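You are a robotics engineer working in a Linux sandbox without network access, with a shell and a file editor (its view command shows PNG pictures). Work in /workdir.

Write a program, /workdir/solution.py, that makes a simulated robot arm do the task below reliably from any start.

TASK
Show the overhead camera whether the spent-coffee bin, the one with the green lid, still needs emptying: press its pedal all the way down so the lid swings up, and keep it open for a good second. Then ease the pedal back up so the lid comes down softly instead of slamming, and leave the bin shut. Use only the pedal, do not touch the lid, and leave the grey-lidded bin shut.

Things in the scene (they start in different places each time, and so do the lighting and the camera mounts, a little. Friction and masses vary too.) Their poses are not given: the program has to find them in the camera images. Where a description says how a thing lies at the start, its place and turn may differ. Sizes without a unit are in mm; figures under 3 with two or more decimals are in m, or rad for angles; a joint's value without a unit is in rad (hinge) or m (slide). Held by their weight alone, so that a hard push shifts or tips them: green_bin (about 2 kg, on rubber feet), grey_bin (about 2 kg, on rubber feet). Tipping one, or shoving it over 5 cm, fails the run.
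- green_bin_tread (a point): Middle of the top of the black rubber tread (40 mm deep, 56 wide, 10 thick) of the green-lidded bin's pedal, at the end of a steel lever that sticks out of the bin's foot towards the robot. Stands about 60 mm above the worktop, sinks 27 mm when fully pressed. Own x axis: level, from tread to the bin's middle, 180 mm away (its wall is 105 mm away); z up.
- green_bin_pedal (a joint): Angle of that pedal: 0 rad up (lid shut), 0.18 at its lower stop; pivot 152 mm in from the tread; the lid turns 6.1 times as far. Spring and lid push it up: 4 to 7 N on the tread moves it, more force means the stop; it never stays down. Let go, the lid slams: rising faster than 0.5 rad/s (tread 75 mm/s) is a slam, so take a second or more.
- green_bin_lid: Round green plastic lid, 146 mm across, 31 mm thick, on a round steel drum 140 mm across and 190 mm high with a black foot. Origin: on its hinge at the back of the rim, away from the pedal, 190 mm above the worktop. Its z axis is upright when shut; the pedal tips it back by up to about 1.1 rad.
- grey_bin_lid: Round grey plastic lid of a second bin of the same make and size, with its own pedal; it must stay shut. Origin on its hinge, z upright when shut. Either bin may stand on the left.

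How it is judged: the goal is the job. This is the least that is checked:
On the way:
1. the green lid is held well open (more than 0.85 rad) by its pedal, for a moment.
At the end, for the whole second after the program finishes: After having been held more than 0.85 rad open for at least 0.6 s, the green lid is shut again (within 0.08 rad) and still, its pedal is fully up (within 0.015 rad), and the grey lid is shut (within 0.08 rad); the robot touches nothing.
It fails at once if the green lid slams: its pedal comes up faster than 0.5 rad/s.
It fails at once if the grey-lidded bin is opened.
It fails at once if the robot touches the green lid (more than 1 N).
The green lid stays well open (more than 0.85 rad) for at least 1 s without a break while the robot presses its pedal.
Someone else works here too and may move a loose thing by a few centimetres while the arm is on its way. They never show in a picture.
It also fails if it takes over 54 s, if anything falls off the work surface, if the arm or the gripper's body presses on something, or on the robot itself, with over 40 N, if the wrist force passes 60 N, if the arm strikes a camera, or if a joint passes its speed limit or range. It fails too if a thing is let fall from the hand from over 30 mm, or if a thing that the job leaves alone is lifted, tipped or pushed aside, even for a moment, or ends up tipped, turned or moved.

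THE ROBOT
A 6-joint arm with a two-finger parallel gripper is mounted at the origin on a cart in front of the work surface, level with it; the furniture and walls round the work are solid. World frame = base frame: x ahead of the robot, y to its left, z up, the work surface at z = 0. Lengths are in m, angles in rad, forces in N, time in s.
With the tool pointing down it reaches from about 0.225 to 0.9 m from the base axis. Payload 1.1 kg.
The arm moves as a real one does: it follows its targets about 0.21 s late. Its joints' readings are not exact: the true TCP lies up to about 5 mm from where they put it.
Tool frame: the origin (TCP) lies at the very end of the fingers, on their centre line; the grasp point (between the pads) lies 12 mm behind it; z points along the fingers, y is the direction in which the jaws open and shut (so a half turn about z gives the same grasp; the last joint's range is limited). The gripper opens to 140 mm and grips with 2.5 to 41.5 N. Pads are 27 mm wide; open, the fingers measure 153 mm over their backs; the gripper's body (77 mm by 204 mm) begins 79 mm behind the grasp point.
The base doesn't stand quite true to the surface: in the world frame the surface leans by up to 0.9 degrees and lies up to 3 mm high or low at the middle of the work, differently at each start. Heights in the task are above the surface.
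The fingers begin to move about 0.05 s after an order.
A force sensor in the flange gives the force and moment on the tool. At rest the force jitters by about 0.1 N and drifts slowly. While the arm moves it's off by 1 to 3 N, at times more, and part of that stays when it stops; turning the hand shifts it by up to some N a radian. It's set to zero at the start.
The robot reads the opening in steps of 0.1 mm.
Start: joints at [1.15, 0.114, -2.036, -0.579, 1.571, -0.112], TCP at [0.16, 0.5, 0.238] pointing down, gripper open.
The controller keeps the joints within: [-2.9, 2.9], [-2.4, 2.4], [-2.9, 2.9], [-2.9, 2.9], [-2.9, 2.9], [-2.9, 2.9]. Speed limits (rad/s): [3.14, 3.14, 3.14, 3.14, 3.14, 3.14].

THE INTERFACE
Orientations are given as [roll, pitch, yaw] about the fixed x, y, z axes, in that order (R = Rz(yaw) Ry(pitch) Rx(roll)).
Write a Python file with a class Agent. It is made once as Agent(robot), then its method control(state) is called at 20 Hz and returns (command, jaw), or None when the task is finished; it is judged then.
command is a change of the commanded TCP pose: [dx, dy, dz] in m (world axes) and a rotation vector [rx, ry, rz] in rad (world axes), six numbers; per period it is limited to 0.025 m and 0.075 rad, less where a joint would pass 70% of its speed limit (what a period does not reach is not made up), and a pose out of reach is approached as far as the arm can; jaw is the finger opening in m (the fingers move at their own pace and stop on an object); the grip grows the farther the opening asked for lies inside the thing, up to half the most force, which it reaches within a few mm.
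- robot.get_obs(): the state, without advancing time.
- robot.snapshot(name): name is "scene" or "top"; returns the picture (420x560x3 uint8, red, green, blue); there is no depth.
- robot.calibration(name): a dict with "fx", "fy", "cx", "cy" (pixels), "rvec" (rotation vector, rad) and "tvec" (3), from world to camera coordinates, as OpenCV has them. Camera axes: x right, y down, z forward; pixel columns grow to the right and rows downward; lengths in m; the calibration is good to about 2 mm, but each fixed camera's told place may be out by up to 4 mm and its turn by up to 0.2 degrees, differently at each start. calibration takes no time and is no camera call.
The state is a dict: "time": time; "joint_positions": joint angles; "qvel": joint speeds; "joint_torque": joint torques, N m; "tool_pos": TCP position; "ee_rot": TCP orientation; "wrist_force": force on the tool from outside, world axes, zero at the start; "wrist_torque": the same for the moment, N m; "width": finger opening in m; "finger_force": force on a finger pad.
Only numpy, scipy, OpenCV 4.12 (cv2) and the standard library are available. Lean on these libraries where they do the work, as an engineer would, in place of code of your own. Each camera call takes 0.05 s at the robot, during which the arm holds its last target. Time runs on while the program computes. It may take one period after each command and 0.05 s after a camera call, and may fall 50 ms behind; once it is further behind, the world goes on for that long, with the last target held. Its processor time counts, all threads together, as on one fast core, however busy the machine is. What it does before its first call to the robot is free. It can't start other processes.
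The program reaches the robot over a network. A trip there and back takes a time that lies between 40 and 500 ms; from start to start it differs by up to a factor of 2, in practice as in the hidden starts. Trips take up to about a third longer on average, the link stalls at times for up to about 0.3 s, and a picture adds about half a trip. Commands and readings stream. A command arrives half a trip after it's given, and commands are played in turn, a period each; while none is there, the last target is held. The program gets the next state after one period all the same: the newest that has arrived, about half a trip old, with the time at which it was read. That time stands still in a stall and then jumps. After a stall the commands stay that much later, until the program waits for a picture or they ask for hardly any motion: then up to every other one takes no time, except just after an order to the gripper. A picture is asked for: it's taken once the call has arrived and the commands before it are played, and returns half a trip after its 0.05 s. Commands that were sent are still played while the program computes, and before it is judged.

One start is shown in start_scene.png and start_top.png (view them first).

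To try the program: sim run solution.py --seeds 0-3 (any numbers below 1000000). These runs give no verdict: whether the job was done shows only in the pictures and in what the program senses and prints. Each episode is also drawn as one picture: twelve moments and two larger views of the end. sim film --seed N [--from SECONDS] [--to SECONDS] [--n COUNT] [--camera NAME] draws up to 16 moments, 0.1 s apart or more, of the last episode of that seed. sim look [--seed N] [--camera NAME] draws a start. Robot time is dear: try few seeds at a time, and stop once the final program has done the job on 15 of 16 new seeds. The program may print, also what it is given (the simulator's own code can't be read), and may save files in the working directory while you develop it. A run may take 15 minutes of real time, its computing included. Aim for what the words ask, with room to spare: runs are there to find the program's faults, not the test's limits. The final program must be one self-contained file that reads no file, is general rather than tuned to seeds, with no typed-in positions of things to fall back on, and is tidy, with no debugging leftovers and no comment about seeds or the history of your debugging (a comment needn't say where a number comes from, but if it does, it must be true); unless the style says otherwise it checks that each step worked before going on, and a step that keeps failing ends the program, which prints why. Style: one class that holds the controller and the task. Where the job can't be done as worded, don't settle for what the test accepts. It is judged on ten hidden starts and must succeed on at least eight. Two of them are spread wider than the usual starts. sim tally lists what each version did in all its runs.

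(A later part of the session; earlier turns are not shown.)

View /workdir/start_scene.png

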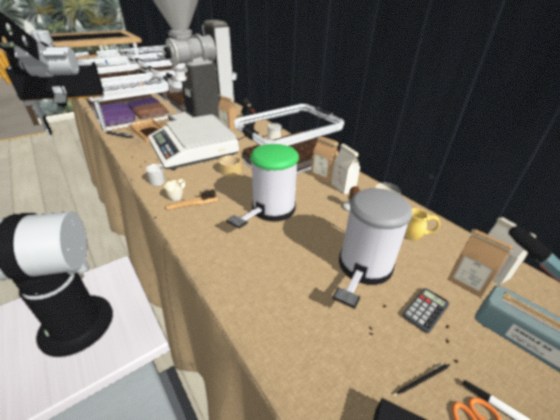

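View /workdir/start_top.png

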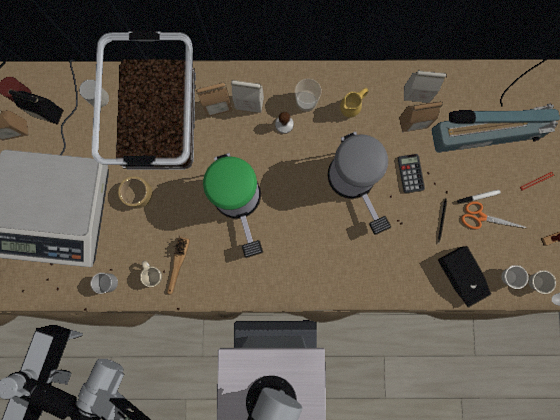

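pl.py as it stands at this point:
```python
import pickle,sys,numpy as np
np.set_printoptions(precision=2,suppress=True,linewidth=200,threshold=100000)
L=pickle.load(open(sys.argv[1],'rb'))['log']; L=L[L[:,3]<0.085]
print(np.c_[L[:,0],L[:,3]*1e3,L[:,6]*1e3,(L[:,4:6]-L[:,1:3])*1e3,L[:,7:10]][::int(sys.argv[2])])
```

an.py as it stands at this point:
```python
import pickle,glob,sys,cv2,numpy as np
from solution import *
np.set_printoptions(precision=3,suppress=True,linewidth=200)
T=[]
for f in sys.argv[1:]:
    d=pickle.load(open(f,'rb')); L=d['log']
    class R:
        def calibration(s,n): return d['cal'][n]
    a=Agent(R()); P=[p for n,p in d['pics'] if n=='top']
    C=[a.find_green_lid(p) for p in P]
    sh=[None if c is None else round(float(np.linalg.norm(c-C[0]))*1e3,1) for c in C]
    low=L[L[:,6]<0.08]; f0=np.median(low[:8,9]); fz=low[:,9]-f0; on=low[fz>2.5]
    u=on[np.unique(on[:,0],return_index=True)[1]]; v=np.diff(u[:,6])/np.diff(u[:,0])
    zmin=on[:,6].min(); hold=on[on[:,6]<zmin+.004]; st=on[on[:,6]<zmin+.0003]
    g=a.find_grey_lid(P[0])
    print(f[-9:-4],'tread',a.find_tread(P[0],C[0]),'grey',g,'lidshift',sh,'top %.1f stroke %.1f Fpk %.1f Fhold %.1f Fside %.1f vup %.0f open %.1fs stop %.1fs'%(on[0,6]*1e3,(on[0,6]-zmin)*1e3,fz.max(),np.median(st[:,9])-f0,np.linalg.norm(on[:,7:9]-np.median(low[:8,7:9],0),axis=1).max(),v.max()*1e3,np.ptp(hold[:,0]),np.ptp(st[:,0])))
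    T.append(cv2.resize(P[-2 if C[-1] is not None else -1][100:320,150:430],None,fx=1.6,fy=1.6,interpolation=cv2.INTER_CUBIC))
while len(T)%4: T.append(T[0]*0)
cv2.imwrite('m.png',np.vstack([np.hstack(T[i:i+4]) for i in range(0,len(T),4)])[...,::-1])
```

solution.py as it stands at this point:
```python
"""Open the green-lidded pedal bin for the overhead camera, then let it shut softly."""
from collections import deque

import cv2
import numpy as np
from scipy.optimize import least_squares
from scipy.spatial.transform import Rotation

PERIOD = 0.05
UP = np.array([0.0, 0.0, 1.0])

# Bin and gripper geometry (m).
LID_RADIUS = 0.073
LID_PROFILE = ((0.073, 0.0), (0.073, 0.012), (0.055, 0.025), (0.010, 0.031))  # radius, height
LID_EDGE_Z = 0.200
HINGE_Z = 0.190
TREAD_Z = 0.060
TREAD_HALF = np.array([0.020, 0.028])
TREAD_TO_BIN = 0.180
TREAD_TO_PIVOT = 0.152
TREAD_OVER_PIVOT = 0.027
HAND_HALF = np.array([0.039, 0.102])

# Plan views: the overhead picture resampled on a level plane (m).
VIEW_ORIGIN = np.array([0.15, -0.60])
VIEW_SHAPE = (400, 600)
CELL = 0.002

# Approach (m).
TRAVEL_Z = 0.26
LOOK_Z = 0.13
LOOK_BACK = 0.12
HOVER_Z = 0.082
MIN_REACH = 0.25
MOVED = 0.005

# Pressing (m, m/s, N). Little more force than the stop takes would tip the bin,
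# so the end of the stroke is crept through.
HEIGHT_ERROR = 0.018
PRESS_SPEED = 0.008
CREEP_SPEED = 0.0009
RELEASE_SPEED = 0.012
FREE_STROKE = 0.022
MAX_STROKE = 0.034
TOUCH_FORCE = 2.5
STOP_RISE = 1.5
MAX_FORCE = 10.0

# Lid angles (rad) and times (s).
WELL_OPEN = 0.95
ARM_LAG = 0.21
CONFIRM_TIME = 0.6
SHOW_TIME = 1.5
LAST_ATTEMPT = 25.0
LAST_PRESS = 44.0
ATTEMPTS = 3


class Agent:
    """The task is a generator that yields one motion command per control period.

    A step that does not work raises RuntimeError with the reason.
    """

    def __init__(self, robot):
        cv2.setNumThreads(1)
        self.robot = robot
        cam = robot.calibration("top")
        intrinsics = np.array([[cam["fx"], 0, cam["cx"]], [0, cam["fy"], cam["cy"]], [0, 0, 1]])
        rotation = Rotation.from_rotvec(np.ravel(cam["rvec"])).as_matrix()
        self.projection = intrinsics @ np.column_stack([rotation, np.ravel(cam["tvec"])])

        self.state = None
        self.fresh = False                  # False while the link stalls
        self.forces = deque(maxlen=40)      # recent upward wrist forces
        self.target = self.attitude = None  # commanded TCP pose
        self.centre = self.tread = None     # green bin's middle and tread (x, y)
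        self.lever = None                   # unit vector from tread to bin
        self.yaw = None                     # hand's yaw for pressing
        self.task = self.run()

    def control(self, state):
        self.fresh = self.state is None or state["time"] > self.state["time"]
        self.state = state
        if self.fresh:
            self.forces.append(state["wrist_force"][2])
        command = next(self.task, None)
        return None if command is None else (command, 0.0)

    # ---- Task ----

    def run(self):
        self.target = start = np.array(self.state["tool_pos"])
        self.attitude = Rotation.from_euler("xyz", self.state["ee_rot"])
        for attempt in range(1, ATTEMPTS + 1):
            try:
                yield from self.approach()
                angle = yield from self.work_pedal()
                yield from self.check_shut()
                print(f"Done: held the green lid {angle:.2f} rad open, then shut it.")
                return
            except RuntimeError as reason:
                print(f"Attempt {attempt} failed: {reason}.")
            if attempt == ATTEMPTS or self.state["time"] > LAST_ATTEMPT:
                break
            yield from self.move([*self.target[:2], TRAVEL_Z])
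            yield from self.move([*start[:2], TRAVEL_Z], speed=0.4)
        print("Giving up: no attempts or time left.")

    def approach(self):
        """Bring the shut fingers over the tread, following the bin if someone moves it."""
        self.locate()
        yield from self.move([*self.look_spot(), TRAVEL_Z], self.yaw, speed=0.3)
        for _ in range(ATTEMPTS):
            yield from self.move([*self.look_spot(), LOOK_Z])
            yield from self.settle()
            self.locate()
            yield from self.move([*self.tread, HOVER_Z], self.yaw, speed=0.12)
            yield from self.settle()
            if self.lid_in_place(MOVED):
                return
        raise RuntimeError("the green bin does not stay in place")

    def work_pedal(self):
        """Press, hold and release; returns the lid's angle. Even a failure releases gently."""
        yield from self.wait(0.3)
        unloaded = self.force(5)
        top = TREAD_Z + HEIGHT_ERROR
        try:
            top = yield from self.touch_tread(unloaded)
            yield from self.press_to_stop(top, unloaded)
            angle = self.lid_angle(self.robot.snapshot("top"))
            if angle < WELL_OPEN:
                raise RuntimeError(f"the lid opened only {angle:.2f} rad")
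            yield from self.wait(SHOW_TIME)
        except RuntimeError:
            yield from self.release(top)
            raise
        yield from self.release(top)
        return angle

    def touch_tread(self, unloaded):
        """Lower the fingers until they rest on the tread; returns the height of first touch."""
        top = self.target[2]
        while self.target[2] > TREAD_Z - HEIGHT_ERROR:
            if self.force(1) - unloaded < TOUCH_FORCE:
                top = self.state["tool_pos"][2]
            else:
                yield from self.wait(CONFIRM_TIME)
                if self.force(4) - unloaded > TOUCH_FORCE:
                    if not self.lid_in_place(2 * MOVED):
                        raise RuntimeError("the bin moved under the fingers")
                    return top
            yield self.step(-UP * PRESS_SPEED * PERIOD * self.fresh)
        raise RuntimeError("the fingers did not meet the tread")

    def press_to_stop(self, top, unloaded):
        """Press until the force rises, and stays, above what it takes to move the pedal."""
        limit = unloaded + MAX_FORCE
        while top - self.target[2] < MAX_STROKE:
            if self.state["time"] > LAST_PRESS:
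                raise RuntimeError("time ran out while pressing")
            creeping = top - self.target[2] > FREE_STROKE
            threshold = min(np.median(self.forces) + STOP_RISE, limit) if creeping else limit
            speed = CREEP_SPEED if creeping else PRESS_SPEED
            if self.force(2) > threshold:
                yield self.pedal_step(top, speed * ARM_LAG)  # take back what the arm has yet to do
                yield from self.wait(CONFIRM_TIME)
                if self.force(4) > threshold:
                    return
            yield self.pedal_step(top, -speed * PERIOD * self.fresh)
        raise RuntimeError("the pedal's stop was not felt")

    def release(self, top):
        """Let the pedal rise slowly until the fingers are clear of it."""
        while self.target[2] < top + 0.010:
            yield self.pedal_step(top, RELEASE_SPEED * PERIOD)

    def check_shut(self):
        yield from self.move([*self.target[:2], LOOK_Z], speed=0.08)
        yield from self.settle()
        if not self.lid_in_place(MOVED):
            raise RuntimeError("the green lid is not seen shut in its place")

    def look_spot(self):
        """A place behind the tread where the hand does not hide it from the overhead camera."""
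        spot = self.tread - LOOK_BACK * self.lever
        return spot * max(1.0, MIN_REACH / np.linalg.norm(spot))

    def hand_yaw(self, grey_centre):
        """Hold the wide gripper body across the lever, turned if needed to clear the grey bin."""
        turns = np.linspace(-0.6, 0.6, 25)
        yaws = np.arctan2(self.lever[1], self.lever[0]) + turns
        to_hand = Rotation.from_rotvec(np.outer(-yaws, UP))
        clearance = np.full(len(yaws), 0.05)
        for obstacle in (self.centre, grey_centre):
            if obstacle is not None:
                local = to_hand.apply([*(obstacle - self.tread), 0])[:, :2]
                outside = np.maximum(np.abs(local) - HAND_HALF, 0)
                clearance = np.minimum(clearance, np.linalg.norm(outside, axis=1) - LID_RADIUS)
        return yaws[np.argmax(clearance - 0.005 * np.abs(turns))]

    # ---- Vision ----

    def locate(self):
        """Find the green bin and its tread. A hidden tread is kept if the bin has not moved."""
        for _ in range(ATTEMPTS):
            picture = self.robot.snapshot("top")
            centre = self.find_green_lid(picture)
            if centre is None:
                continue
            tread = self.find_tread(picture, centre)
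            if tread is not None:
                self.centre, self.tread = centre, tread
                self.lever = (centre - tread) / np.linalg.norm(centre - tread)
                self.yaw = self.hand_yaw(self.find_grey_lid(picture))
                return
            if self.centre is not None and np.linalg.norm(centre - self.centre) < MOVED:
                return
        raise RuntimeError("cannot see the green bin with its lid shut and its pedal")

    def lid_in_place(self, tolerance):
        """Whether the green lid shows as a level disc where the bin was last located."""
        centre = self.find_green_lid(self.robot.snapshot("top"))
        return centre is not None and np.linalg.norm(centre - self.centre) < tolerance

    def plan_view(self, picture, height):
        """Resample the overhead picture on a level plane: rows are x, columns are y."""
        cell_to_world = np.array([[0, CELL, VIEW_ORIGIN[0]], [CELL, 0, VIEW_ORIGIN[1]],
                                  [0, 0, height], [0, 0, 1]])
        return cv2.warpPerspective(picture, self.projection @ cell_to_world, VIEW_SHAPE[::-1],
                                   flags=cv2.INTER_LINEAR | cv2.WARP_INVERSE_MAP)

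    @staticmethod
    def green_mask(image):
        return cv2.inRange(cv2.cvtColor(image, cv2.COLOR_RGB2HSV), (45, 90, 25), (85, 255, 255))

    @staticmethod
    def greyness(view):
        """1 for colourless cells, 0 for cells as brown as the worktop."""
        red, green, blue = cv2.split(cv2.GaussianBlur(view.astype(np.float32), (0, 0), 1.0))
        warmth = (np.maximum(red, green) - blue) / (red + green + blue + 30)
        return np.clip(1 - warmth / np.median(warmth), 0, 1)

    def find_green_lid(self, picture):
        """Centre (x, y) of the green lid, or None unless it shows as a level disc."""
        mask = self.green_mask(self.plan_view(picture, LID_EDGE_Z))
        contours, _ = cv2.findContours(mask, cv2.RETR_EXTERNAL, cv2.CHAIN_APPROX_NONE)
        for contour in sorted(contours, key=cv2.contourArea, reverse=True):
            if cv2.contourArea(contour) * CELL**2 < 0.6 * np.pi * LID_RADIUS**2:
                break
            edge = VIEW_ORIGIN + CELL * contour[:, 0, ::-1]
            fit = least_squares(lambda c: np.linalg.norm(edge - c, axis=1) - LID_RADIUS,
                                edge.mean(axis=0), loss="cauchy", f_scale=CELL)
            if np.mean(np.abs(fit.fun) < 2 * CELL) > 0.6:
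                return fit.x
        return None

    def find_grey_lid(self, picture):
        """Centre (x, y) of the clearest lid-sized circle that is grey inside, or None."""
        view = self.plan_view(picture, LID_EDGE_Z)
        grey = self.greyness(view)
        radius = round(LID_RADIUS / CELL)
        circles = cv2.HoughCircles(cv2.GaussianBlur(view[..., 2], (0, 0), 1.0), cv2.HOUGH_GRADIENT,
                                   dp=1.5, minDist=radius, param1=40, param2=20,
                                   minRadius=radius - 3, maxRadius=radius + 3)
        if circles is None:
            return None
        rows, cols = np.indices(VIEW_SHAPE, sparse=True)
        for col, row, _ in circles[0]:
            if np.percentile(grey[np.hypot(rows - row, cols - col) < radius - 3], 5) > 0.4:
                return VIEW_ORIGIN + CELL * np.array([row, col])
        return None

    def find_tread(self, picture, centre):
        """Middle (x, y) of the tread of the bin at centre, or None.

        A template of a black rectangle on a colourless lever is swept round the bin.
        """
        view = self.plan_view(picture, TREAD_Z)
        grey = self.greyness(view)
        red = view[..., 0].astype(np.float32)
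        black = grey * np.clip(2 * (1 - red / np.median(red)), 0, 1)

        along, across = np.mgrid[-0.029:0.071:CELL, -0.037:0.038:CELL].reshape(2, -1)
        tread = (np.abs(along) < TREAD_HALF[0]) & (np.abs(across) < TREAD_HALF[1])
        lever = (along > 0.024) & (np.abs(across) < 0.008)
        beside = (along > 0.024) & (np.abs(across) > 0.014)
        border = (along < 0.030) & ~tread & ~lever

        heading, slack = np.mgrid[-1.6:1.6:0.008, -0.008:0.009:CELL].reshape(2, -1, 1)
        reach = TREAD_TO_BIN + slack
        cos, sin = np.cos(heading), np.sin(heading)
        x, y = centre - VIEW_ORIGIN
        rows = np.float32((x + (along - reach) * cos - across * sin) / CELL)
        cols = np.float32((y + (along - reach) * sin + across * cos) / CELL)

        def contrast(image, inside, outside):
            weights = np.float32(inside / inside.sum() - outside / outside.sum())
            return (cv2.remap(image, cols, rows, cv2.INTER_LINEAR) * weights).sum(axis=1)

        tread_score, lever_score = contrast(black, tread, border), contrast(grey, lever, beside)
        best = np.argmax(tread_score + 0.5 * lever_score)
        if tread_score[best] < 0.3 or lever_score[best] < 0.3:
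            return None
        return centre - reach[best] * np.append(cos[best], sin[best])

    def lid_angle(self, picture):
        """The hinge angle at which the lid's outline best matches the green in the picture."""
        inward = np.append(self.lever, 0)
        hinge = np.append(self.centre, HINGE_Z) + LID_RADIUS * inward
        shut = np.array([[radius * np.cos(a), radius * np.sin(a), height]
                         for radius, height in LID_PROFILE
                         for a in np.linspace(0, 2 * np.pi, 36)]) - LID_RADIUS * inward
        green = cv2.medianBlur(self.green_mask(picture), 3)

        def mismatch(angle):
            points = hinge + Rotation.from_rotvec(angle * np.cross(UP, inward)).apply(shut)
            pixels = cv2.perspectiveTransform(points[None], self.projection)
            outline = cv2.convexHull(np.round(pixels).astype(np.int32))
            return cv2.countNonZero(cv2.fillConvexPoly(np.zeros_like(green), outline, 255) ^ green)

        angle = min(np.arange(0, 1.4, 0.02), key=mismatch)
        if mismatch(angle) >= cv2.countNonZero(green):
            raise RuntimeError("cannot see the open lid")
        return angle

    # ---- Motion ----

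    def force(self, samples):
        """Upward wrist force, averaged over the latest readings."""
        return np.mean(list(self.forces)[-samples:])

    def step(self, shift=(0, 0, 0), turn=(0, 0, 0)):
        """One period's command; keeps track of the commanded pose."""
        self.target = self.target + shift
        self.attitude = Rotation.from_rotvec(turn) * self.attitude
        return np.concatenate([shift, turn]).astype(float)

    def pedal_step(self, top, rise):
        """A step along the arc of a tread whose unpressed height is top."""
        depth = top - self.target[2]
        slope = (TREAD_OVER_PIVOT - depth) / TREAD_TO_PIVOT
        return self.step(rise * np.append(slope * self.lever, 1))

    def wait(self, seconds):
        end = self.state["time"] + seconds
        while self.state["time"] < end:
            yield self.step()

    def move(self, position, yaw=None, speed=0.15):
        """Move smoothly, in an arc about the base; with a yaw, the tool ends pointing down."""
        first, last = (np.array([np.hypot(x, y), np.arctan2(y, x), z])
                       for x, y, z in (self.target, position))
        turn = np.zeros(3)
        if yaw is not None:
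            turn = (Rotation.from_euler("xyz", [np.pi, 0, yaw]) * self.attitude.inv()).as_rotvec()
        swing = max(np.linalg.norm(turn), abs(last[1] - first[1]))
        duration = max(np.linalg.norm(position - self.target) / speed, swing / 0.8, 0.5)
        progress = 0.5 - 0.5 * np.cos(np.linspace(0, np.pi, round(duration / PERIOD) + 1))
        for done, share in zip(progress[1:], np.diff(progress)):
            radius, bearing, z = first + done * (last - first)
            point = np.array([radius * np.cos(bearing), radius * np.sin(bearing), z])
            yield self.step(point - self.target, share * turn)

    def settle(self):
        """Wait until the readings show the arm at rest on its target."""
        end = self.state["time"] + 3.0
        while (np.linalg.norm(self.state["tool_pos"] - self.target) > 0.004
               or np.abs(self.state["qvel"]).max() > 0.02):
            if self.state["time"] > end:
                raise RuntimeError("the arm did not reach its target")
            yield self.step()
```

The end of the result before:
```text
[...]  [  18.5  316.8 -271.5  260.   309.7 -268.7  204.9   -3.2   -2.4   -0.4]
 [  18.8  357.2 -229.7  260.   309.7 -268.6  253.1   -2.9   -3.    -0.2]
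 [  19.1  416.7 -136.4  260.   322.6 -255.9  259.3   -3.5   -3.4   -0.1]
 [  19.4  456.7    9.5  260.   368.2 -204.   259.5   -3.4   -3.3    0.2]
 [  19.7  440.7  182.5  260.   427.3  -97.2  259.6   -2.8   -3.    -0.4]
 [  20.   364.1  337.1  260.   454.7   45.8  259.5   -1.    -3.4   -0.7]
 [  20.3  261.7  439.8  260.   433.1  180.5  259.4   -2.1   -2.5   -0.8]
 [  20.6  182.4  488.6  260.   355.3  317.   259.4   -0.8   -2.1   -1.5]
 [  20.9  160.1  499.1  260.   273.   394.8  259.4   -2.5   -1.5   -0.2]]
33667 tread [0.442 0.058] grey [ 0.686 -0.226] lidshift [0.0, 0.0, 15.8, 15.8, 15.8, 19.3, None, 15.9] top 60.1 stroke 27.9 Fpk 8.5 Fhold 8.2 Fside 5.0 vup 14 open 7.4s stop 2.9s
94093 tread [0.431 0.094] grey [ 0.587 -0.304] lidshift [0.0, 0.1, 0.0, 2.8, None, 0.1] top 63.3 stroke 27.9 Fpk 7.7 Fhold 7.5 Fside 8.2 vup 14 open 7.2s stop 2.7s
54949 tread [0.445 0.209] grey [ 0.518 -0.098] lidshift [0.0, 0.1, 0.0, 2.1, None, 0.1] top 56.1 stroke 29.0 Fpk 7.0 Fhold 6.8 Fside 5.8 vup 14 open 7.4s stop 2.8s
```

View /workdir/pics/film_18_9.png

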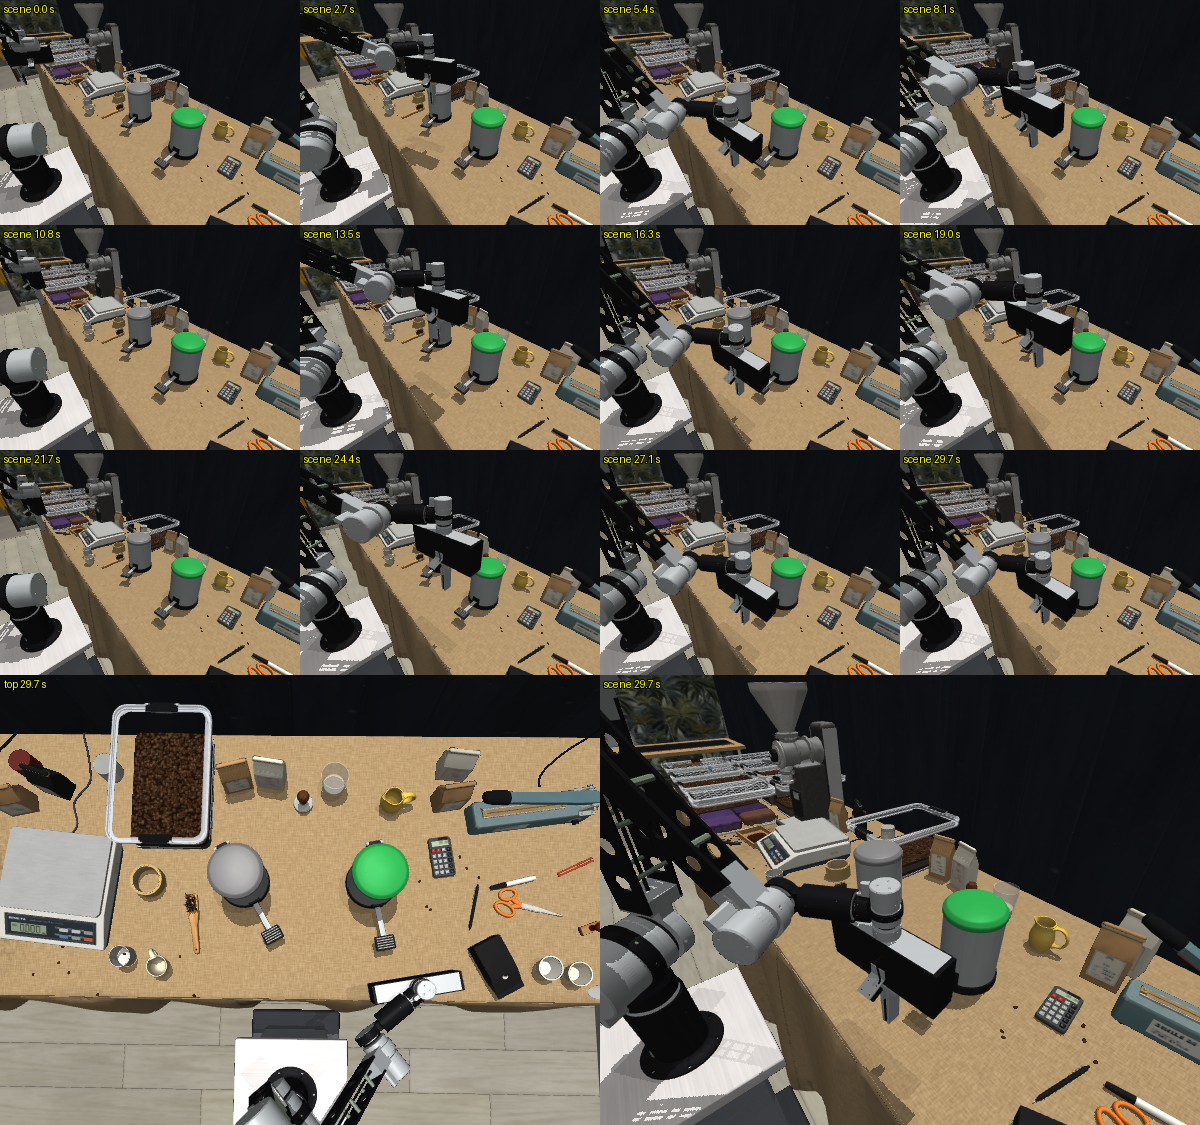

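```bash
cd /workdir; python pl.py logs/15945094093.pkl 6; python pl.py logs/15950733667.pkl 9
```

View /workdir/m.png

```text
[[  5.33  84.17 117.55 -76.56  24.99   2.62   1.98   0.44]
 [  5.54  82.   105.31 -52.19  19.75   1.96   1.82  -0.52]
 [  5.91  82.    86.04  -8.01   4.05   3.01   2.88  -0.41]
 [  6.48  81.6   82.96   0.24   0.76   2.35   2.39   0.07]
 [  6.78  79.2   82.63   0.42   0.71   2.22   2.24   0.32]
 [  7.08  76.8   80.99   1.04   0.75   2.65   2.16  -0.13]
 [  7.38  74.4   78.3    0.56   0.71   2.52   2.24   0.69]
 [  7.68  72.    75.82   0.37   0.69   2.65   1.77   0.32]
 [  7.98  69.6   73.4    0.33   0.69   2.39   1.62   0.4 ]
 [  8.26  67.2   71.2    0.32   0.7    2.58   2.25   0.67]
 [  8.57  64.8   68.66   0.32   0.69   2.59   2.1    0.66]
 [  8.88  62.4   66.32   0.33   0.69   2.01   1.87   0.55]
 [  9.18  60.    63.96   0.36   0.7    2.32   1.04   1.34]
 [  9.47  60.    61.76   0.15   0.8   -0.3    1.85   4.67]
 [  9.78  60.    60.84   0.01   0.83  -0.73   2.28   4.87]
 [ 10.32  57.6   60.73   0.33   0.73  -0.9    2.42   5.04]
 [ 10.62  55.2   59.2    0.42   0.7   -0.77   2.68   5.24]
 [ 10.93  52.8   56.77   0.33   0.7   -1.05   2.84   5.97]
 [ 11.22  50.4   54.48   0.29   0.68  -1.16   3.5    5.38]
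 [ 11.53  48.    51.92   0.18   0.7   -0.71   3.77   5.42]
 [ 11.82  45.6   49.55   0.1    0.71  -1.05   4.16   5.26]
 [ 12.13  43.2   47.07   0.02   0.73  -0.76   4.59   5.3 ]
 [ 12.43  41.51  44.65  -0.11   0.77  -1.26   4.03   6.11]
 [ 12.73  41.24  42.57  -0.15   0.77  -1.08   4.68   5.77]
 [ 12.96  41.02  42.1   -0.17   0.77  -1.06   4.67   5.95]
 [ 13.32  40.79  41.78  -0.17   0.77  -1.14   4.47   5.98]
 [ 13.62  40.52  41.55  -0.17   0.77  -1.37   4.86   5.92]
 [ 13.93  40.25  41.28  -0.16   0.76  -1.3    4.8    5.9 ]
 [ 14.22  39.98  41.01  -0.17   0.76  -1.18   4.75   5.69]
 [ 14.52  39.71  40.74  -0.17   0.77  -1.35   4.76   5.75]
 [ 14.83  39.44  40.45  -0.17   0.76  -1.37   5.13   5.57]
 [ 15.13  39.17  40.19  -0.17   0.79  -1.09   4.72   5.22]
 [ 15.43  38.9   39.89  -0.17   0.78  -1.36   4.71   5.13]
 [ 15.73  38.63  39.55  -0.17   0.77  -1.06   4.73   5.2 ]
 [ 16.03  38.36  39.26  -0.18   0.75  -1.41   4.81   5.03]
 [ 16.32  38.09  38.98  -0.14   0.73  -1.6    4.51   4.85]
 [ 16.63  37.82  38.71  -0.11   0.73  -1.55   4.51   4.94]
 [ 16.93  37.55  38.43  -0.1    0.72  -1.6    4.72   5.25]
 [ 17.23  37.28  38.15  -0.09   0.73  -2.12   4.6    5.29]
 [ 17.53  37.01  37.86  -0.1    0.72  -2.38   4.5    5.13]
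 [ 17.83  36.74  37.61  -0.05   0.71  -2.14   4.55   5.03]
 [ 18.13  36.47  37.33  -0.04   0.7   -2.42   4.43   4.87]
 [ 18.43  36.2   37.07  -0.     0.69  -2.49   4.47   5.28]
 [ 18.72  35.93  36.81  -0.     0.68  -2.51   4.16   4.9 ]
 [ 19.01  35.66  36.54   0.01   0.68  -2.73   4.08   4.8 ]
 [ 19.33  35.39  36.31   0.12   0.64  -2.45   4.06   4.93]
 [ 19.63  35.12  36.03   0.11   0.65  -2.55   4.03   4.83]
 [ 19.93  34.85  35.77   0.13   0.65  -3.13   4.13   5.45]
 [ 20.23  34.86  35.59   0.16   0.66  -4.28   3.97   7.14]
 [ 20.53  34.86  35.47   0.17   0.67  -5.09   4.18   8.1 ]
 [ 20.83  34.86  35.47   0.17   0.67  -5.28   4.12   8.05]
 [ 21.39  34.86  35.47   0.17   0.67  -5.31   4.08   8.2 ]
 [ 21.68  34.86  35.48   0.18   0.67  -5.32   4.24   8.33]
 [ 21.98  34.86  35.47   0.17   0.67  -5.15   4.08   8.12]
 [ 22.29  34.86  35.47   0.16   0.67  -5.2    3.96   8.27]
 [ 22.58  38.46  35.48   0.19   0.67  -5.1    4.02   8.08]
 [ 22.89  42.06  37.45   0.08   0.61  -1.17   4.02   4.5 ]
 [ 23.19  45.66  41.54   0.03   0.66  -1.15   3.83   4.54]
 [ 23.48  49.26  45.06  -0.1    0.73  -1.28   2.9    4.21]
 [ 23.79  52.86  48.83  -0.1    0.77  -0.69   2.31   3.99]
 [ 24.09  56.46  52.49  -0.12   0.84  -0.82   1.18   4.44]
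 [ 24.39  60.06  56.09  -0.2    0.86  -0.79   1.34   4.77]
 [ 24.68  63.66  59.61  -0.28   0.88  -0.76   1.41   4.72]
 [ 24.98  67.26  63.23  -0.36   0.9   -0.25   1.47   4.53]
 [ 25.29  70.86  66.76  -0.45   0.96   2.92   1.93  -0.68]
 [ 25.58  74.46  70.33  -0.72   1.01   3.     1.92  -0.63]]
[[  5.26  84.17 111.37 -66.66  -1.63  -3.16   7.95  -0.39]
 [  5.7   82.    86.28 -11.77   0.54  -2.62   7.36  -1.23]
 [  9.3   82.89 108.22 -66.02  -8.49  -2.55   7.98   0.54]
 [  9.74  82.    85.19  -9.14  -0.22  -2.33   8.06  -0.06]
 [ 10.57  80.4   82.75  -0.11   1.62  -3.25   7.23   0.13]
 [ 11.02  77.2   81.64   0.32   1.64  -2.78   7.85   0.34]
 [ 11.5   74.8   78.74   0.09   1.63  -2.59   7.68  -0.44]
 [ 11.95  71.2   76.12  -0.08   1.62  -2.45   7.07   0.11]
 [ 12.41  67.6   72.49  -0.09   1.62  -2.59   6.95   0.39]
 [ 12.86  64.    68.89  -0.09   1.6   -2.28   7.21   0.16]
 [ 13.3   60.4   65.37  -0.08   1.61  -2.04   7.87  -0.14]
 [ 13.74  56.8   61.83  -0.08   1.6   -2.97   7.53   0.13]
 [ 14.2   55.6   58.27  -0.27   1.6   -5.72   7.28   5.05]
 [ 15.03  54.8   56.13  -0.37   1.6   -6.3    7.39   4.9 ]
 [ 15.47  51.2   55.46   0.47   1.63  -6.54   7.43   5.26]
 [ 15.93  47.6   52.05   0.6    1.65  -6.6    7.42   5.29]
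 [ 16.38  44.    48.42   0.47   1.64  -7.31   7.28   5.39]
 [ 16.82  40.4   44.97   0.35   1.63  -6.89   7.23   5.41]
 [ 17.26  38.22  41.47   0.17   1.63  -6.84   7.71   5.35]
 [ 17.6   37.91  39.33   0.12   1.63  -6.9    7.19   5.16]
 [ 18.14  37.5   38.74   0.12   1.63  -6.95   7.21   5.07]
 [ 18.62  37.1   38.33   0.13   1.63  -6.28   7.22   5.  ]
 [ 19.07  36.69  37.93   0.13   1.62  -6.72   7.2    5.02]
 [ 19.51  36.29  37.53   0.11   1.63  -6.18   7.1    5.15]
 [ 19.98  35.88  37.1    0.09   1.63  -5.94   7.11   4.91]
 [ 20.41  35.48  36.71   0.07   1.64  -5.54   6.91   4.95]
 [ 20.88  35.21  36.31   0.04   1.64  -5.12   6.82   5.01]
 [ 21.32  34.8   35.99   0.03   1.64  -4.91   6.67   4.88]
 [ 21.77  34.39  35.59   0.02   1.64  -4.46   6.73   4.75]
 [ 22.23  33.99  35.17   0.     1.65  -4.35   6.46   5.  ]
 [ 22.66  33.58  34.78  -0.01   1.65  -3.76   6.61   4.86]
 [ 23.12  33.18  34.35  -0.02   1.65  -3.78   6.82   5.37]
 [ 23.57  32.77  33.94  -0.03   1.65  -3.54   6.68   5.16]
 [ 24.02  32.37  33.54  -0.04   1.64  -3.27   6.58   5.07]
 [ 24.43  31.96  33.17  -0.05   1.64  -3.1    6.51   4.94]
 [ 24.93  31.56  32.7   -0.07   1.64  -2.6    6.49   5.03]
 [ 25.37  31.15  32.41  -0.04   1.65  -3.24   6.66   6.5 ]
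 [ 25.82  31.34  32.21  -0.01   1.64  -3.99   6.53   7.74]
 [ 26.27  31.34  32.2   -0.03   1.64  -3.98   6.53   7.91]
 [ 27.05  31.34  32.21  -0.02   1.64  -4.22   6.58   7.85]
 [ 27.5   31.34  32.21  -0.02   1.65  -4.09   6.5    7.8 ]
 [ 27.97  34.34  32.21   0.     1.65  -4.08   6.51   7.93]
 [ 28.41  39.74  34.44  -0.27   1.62  -0.64   7.2    4.12]
 [ 28.88  45.14  40.12  -0.37   1.62  -0.82   7.     4.17]
 [ 29.32  50.54  45.38  -0.59   1.62  -0.15   7.19   3.42]
 [ 29.77  55.94  50.78  -0.82   1.6   -0.32   7.36   3.27]
 [ 30.23  61.34  56.16  -1.05   1.59  -0.07   7.15   3.62]
 [ 30.68  66.74  60.6   -2.63   1.53  -1.69   7.51  -0.38]
 [ 31.12  73.5   66.63  -1.56   1.56  -2.76   7.46  -0.4 ]]
```

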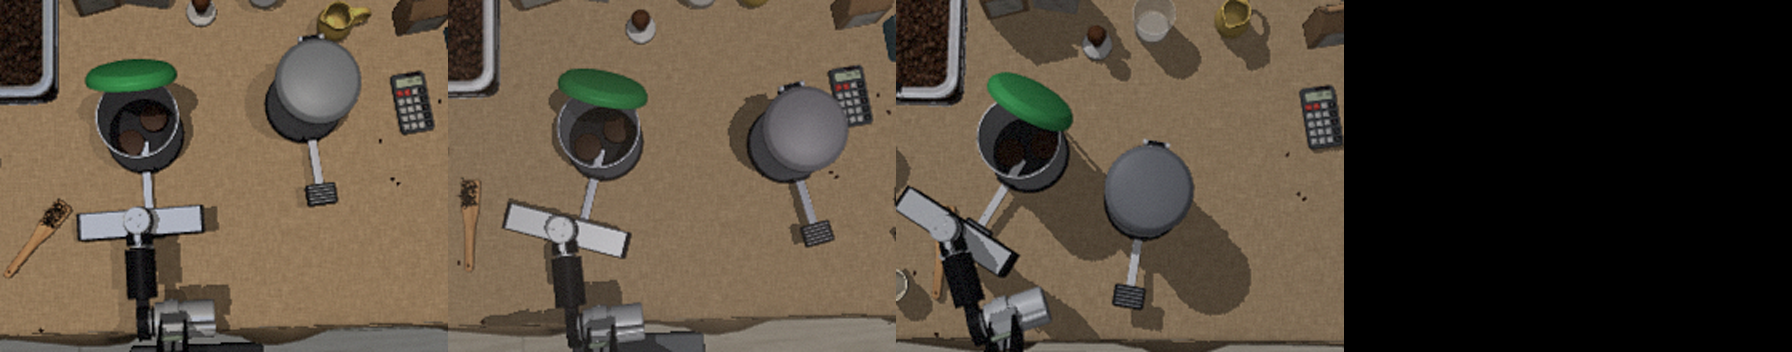

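```bash
cd /workdir; python - <<'E'
s=open('solution.py').read()
def rep(a,b):
    global s
    assert s.count(a)==1,a
    s=s.replace(a,b)
rep('''        self.target = start = np.array(self.state["tool_pos"])
        self.attitude = Rotation.from_euler("xyz", self.state["ee_rot"])
        for attempt in range(1, ATTEMPTS + 1):
''','''        start = np.array(self.state["tool_pos"])
        for attempt in range(1, ATTEMPTS + 1):
            self.target = np.array(self.state["tool_pos"])
            self.attitude = Rotation.from_euler("xyz", self.state["ee_rot"])
''')
rep('''TRAVEL_Z], speed=0.4)
''','''TRAVEL_Z], speed=TRAVEL_SPEED)
            yield from self.wait(1.0)
''')
rep("self.yaw, speed=0.3)","self.yaw, TRAVEL_SPEED)")
rep("# Approach (m).\n","# Approach (m, m/s).\nTRAVEL_SPEED = 0.28  # mean speed; the peak must stay below the limit of 0.025 m a period\n")
rep('''        swing = max(np.linalg.norm(turn), abs(last[1] - first[1]))
        duration = max(np.linalg.norm(position - self.target) / speed, swing / 0.8, 0.5)
''','''        length = np.linalg.norm((last - first) * [1, max(first[0], last[0]), 1])
        swing = max(np.linalg.norm(turn), abs(last[1] - first[1]))
        duration = max(length / speed, swing / 0.8, 0.5)
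''')
rep("MAX_STROKE = 0.034","MAX_STROKE = 0.037")
rep("LAST_ATTEMPT = 25.0\nLAST_PRESS = 44.0","LAST_ATTEMPT = 20.0  # a later attempt could not finish in time\nLAST_PRESS = 45.0    # leaves time to show the bin and release the pedal")
rep("self.target) > 0.004","self.target) > 0.005")
open('solution.py','w').write(s)
E
rm logs/*; cat solution.py logtail.py > dev.py; sim run dev.py --seeds 9; sim run dev.py --seeds 100-107; python an.py logs/*
```

View /workdir/m.png

```text
seed 9: ran (34.95 s, 0.62 s of it while the program computed)
  peaks (forces smoothed over 0.04 s; joint_speed as a share of its limit): {'wrist_N': 11.25, 'joint_speed': 0.26}; upsets: ['green_bin was moved 22 mm at 7.9 s']
  printed:
    Done: held the green lid 1.16 rad open, then shut it.
    /workdir/logs/16137149153.pkl
seed 9 drawn, picture: /workdir/pics/film_19_9.png
1 run
seed 100: ran (29.64 s, 0.38 s of it while the program computed)
  peaks (forces smoothed over 0.04 s; joint_speed as a share of its limit): {'wrist_N': 11.3, 'joint_speed': 0.32}
  printed:
    Done: held the green lid 1.16 rad open, then shut it.
    /workdir/logs/16180871553.pkl
seed 101: ran (30.62 s, 0.31 s of it while the program computed)
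  peaks (forces smoothed over 0.04 s; joint_speed as a share of its limit): {'wrist_N': 8.92, 'joint_speed': 0.3}
  printed:
    Done: held the green lid 1.14 rad open, then shut it.
    /workdir/logs/16182434454.pkl
seed 102: ran (31.92 s, 0.62 s of it while the program computed)
  peaks (forces smoothed over 0.04 s; joint_speed as a share of its limit): {'wrist_N': 10.08, 'joint_speed': 0.29}; upsets: ['green_bin was moved 26 mm at 5.1 s']
  printed:
    Done: held the green lid 1.16 rad open, then shut it.
    /workdir/logs/16182704578.pkl
seed 103: ran (34.38 s, 0.6 s of it while the program computed)
  peaks (forces smoothed over 0.04 s; joint_speed as a share of its limit): {'wrist_N': 9.43, 'joint_speed': 0.27}; upsets: ['green_bin was moved 18 mm at 7.1 s']
  printed:
    Done: held the green lid 1.14 rad open, then shut it.
    /workdir/logs/16185799112.pkl
seed 104: ran (30.41 s, 0.3 s of it while the program computed)
  peaks (forces smoothed over 0.04 s; joint_speed as a share of its limit): {'wrist_N': 9.78, 'joint_speed': 0.28}
  printed:
    Done: held the green lid 1.16 rad open, then shut it.
    /workdir/logs/16215574901.pkl
seed 105: ran (33.42 s, 0.53 s of it while the program computed)
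  peaks (forces smoothed over 0.04 s; joint_speed as a share of its limit): {'wrist_N': 10.01, 'joint_speed': 0.23}; upsets: ['green_bin was moved 29 mm at 5.5 s']
  printed:
    Done: held the green lid 1.16 rad open, then shut it.
    /workdir/logs/16221696689.pkl
seed 106: ran (31.77 s, 0.33 s of it while the program computed)
  peaks (forces smoothed over 0.04 s; joint_speed as a share of its limit): {'wrist_N': 7.9, 'joint_speed': 0.27}
  printed:
    Done: held the green lid 1.14 rad open, then shut it.
    /workdir/logs/16217644169.pkl
seed 107: ran (28.77 s, 0.32 s of it while the program computed)
  peaks (forces smoothed over 0.04 s; joint_speed as a share of its limit): {'wrist_N': 9.4, 'joint_speed': 0.26}
  printed:
    Done: held the green lid 1.16 rad open, then shut it.
    /workdir/logs/16218252286.pkl
seed 100 drawn, picture: /workdir/pics/film_27_100.png
seed 101 drawn, picture: /workdir/pics/film_27_101.png
seed 102 drawn, picture: /workdir/pics/film_27_102.png
seed 103 drawn, picture: /workdir/pics/film_27_103.png
seed 104 drawn, picture: /workdir/pics/film_27_104.png
seed 105 drawn, picture: /workdir/pics/film_27_105.png
seed 106 drawn, picture: /workdir/pics/film_27_106.png
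seed 107 drawn, picture: /workdir/pics/film_27_107.png
8 run
49153 tread [ 0.429 -0.255] grey [0.611 0.149] lidshift [0.0, 0.1, 21.7, 21.6, 21.6, 20.1, None, 21.6] top 61.2 stroke 27.0 Fpk 9.3 Fhold 9.0 Fside 7.5 vup 13 open 7.4s stop 2.9s
71553 tread [0.396 0.131] grey [ 0.626 -0.121] lidshift [0.0, 0.4, 0.3, 1.5, None, 0.2] top 60.9 stroke 28.5 Fpk 8.5 Fhold 8.3 Fside 8.2 vup 13 open 7.0s stop 2.8s
34454 tread [ 0.399 -0.241] grey [0.65  0.068] lidshift [0.0, 0.1, 0.1, 3.8, None, 0.1] top 57.2 stroke 27.4 Fpk 8.3 Fhold 8.0 Fside 5.1 vup 13 open 7.1s stop 2.7s
04578 tread [0.428 0.192] grey [ 0.569 -0.319] lidshift [0.0, 0.2, 25.7, 25.7, 25.7, 23.7, None, 25.7] top 60.0 stroke 27.2 Fpk 8.4 Fhold 8.1 Fside 6.2 vup 14 open 7.2s stop 2.8s
99112 tread [ 0.489 -0.256] grey [0.542 0.107] lidshift [0.0, 0.1, 17.7, 17.8, 17.8, 20.3, None, 17.9] top 56.5 stroke 27.2 Fpk 7.7 Fhold 7.6 Fside 6.2 vup 15 open 7.0s stop 3.0s
74901 tread [0.447 0.137] grey [ 0.602 -0.19 ] lidshift [0.0, 0.1, 0.0, 2.5, None, 0.0] top 62.3 stroke 29.3 Fpk 8.1 Fhold 7.7 Fside 6.4 vup 14 open 7.4s stop 2.9s
44169 tread [ 0.436 -0.349] grey [0.683 0.062] lidshift [0.0, 0.1, 0.3, 3.5, None, 0.2] top 55.4 stroke 27.3 Fpk 6.9 Fhold 6.8 Fside 5.0 vup 15 open 7.4s stop 2.9s
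52286 tread [0.475 0.028] grey [ 0.611 -0.241] lidshift [0.0, 0.1, 0.1, 3.3, None, 0.0] top 59.5 stroke 27.6 Fpk 8.2 Fhold 8.0 Fside 5.4 vup 13 open 7.2s stop 2.7s
96689 tread [0.476 0.207] grey [ 0.608 -0.235] lidshift [0.0, 0.1, 28.9, 29.0, 29.0, 32.5, None, 28.9] top 62.7 stroke 28.1 Fpk 7.8 Fhold 7.5 Fside 7.1 vup 15 open 7.7s stop 2.9s
```

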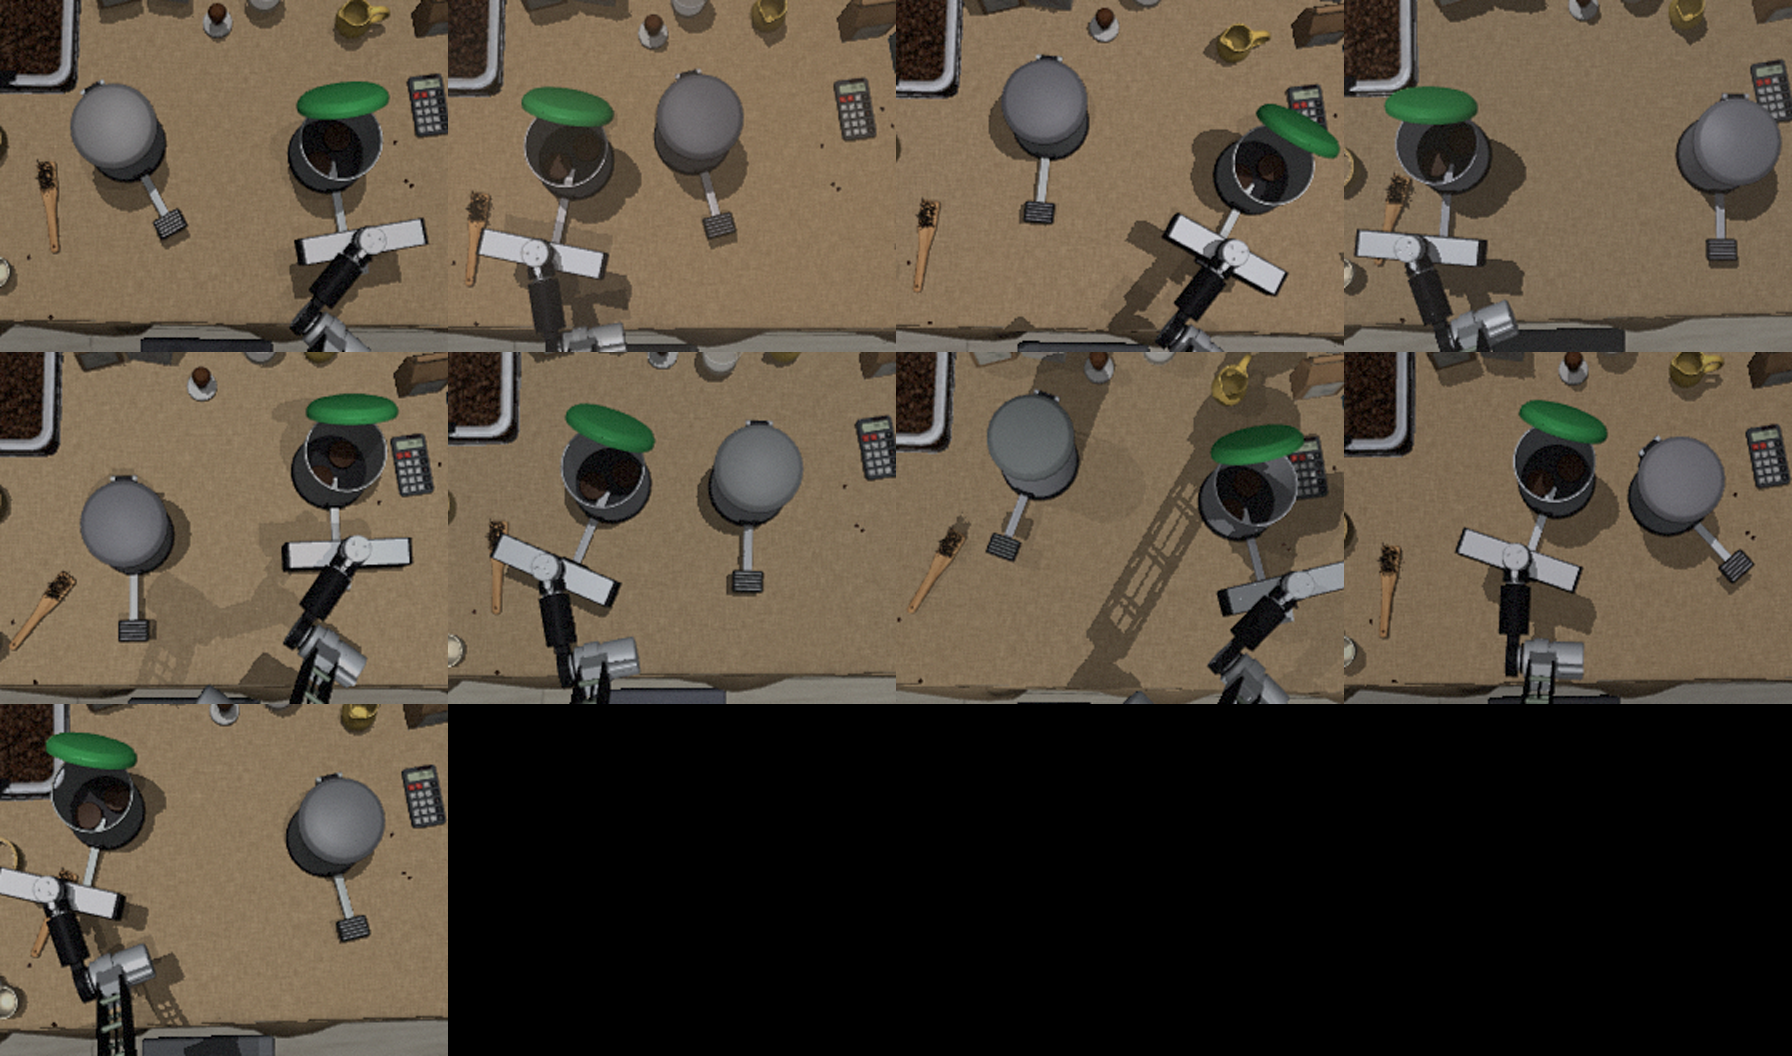

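```bash
cd /workdir; python - <<'E'
import pickle,glob,numpy as np
src=open('solution.py').read().replace("        if tread_score[best] < 0.3","        self.d=tread_score[best],lever_score[best]\n        if tread_score[best] < 0.3")
exec(src)
for f in sorted(glob.glob('logs/*')):
    d=pickle.load(open(f,'rb'))
    class R:
        def calibration(s,n): return d['cal'][n]
    a=Agent(R()); P=[p for n,p in d['pics']]; o=[]
    for i in [0,1]+([3] if len(P)>6 else []):
        t=a.find_tread(P[i],a.find_green_lid(P[i])); o.append((t.round(3).tolist(),'%.2f %.2f'%a.d))
    print(o)
E
sim run solution.py --seeds 108-115; sim tally
```

```text
[([0.429, -0.255], '0.66 0.95'), ([0.429, -0.255], '0.66 0.96'), ([0.411, -0.267], '0.67 0.94')]
[([0.396, 0.131], '0.53 0.81'), ([0.396, 0.132], '0.55 0.81')]
[([0.399, -0.241], '0.78 0.94'), ([0.399, -0.241], '0.77 0.94')]
[([0.428, 0.192], '0.62 0.93'), ([0.428, 0.192], '0.61 0.93'), ([0.403, 0.2], '0.63 0.94')]
[([0.489, -0.256], '0.78 0.91'), ([0.489, -0.255], '0.77 0.92'), ([0.489, -0.274], '0.79 0.91')]
[([0.447, 0.137], '0.76 0.96'), ([0.447, 0.137], '0.76 0.96')]
[([0.436, -0.349], '0.79 0.94'), ([0.436, -0.349], '0.80 0.92')]
[([0.475, 0.028], '0.73 0.96'), ([0.475, 0.028], '0.73 0.96')]
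[([0.476, 0.207], '0.77 0.92'), ([0.478, 0.207], '0.76 0.92'), ([0.498, 0.226], '0.76 0.92')]
seed 108: ran (32.64 s, 0.59 s of it while the program computed)
  peaks (forces smoothed over 0.04 s; joint_speed as a share of its limit): {'wrist_N': 8.95, 'joint_speed': 0.25}; upsets: ['green_bin was moved 27 mm at 5.4 s']
  printed:
    Done: held the green lid 1.16 rad open, then shut it.
seed 109: ran (31.38 s, 0.44 s of it while the program computed)
  peaks (forces smoothed over 0.04 s; joint_speed as a share of its limit): {'wrist_N': 7.7, 'joint_speed': 0.29}
  printed:
    Done: held the green lid 1.16 rad open, then shut it.
seed 110: ran (32.52 s, 0.46 s of it while the program computed)
  peaks (forces smoothed over 0.04 s; joint_speed as a share of its limit): {'wrist_N': 7.89, 'joint_speed': 0.27}
  printed:
    Done: held the green lid 1.14 rad open, then shut it.
seed 111: ran (28.27 s, 0.4 s of it while the program computed)
  peaks (forces smoothed over 0.04 s; joint_speed as a share of its limit): {'wrist_N': 8.93, 'joint_speed': 0.32}
  printed:
    Done: held the green lid 1.16 rad open, then shut it.
seed 112: ran (29.84 s, 0.33 s of it while the program computed)
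  peaks (forces smoothed over 0.04 s; joint_speed as a share of its limit): {'wrist_N': 7.53, 'joint_speed': 0.32}
  printed:
    Done: held the green lid 1.14 rad open, then shut it.
seed 113: ran (27.42 s, 0.37 s of it while the program computed)
  peaks (forces smoothed over 0.04 s; joint_speed as a share of its limit): {'wrist_N': 10.1, 'joint_speed': 0.31}
  printed:
    Done: held the green lid 1.16 rad open, then shut it.
seed 114: ran (32.97 s, 0.39 s of it while the program computed)
  peaks (forces smoothed over 0.04 s; joint_speed as a share of its limit): {'wrist_N': 7.46, 'joint_speed': 0.27}
  printed:
    Done: held the green lid 1.14 rad open, then shut it.
seed 115: ran (30.56 s, 0.31 s of it while the program computed)
  peaks (forces smoothed over 0.04 s; joint_speed as a share of its limit): {'wrist_N': 7.21, 'joint_speed': 0.27}
  printed:
    Done: held the green lid 1.16 rad open, then shut it.
seed 108 drawn, picture: /workdir/pics/film_35_108.png
seed 109 drawn, picture: /workdir/pics/film_35_109.png
seed 110 drawn, picture: /workdir/pics/film_35_110.png
seed 111 drawn, picture: /workdir/pics/film_35_111.png
seed 112 drawn, picture: /workdir/pics/film_35_112.png
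seed 113 drawn, picture: /workdir/pics/film_35_113.png
seed 114 drawn, picture: /workdir/pics/film_35_114.png
seed 115 drawn, picture: /workdir/pics/film_35_115.png
8 run
version 1, grab.py: 12 runs, on seeds 0-11; peak wrist force 0 N, highest fall 0 mm, largest shift of a thing to be left alone 0 mm
version 2, dev.py: 2 runs, on seeds 0-1; peak wrist force 15 N, highest fall 0 mm, largest shift of a thing to be left alone 0 mm
version 3, dev.py: 4 runs, on seeds 8-11; peak wrist force 11 N, highest fall 0 mm, largest shift of a thing to be left alone 0 mm
version 4, dev.py: 9 runs, on seeds 9,100-107; peak wrist force 11 N, highest fall 0 mm, largest shift of a thing to be left alone 0 mm
version 5, solution.py as it stands: 8 runs, on seeds 108-115; peak wrist force 10 N, highest fall 0 mm, largest shift of a thing to be left alone 0 mm
```

View /workdir/pics/film_35_108.png

```bash
cd /workdir; grep -n -i -E "dbg|seed|open\(|pickle" solution.py; head -c $(wc -c < solution.py) dev.py | cmp - solution.py && echo same-code; rm -rf grab.py v.py tv.py pl.py an.py dev.py logtail.py m.png m2.png data logs __pycache__; ls
```

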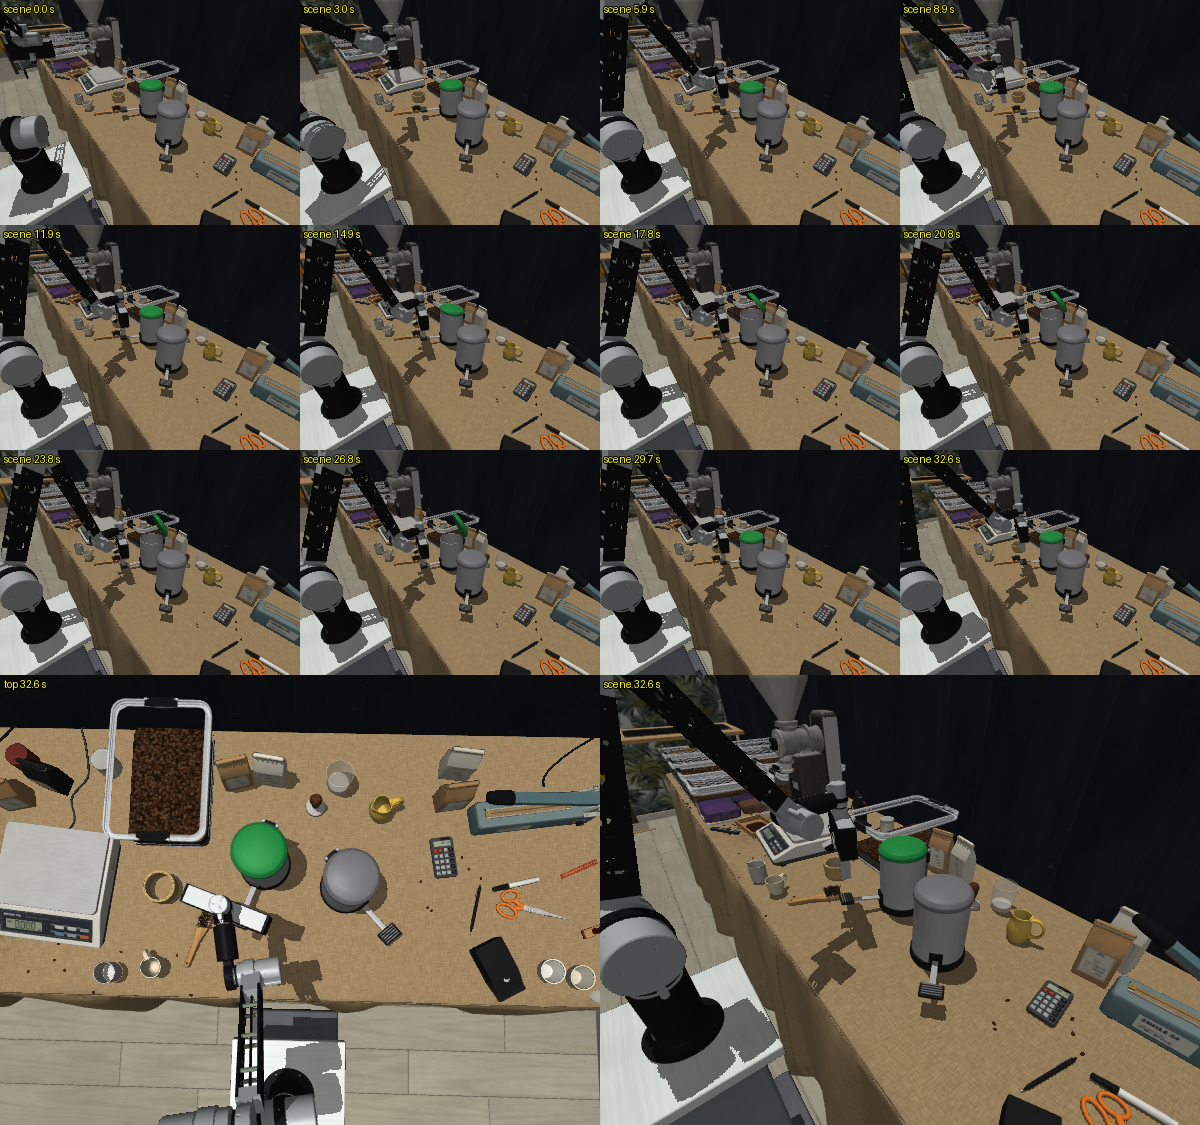

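```text
same-code
pics
solution.py
start_scene.png
start_top.png
```

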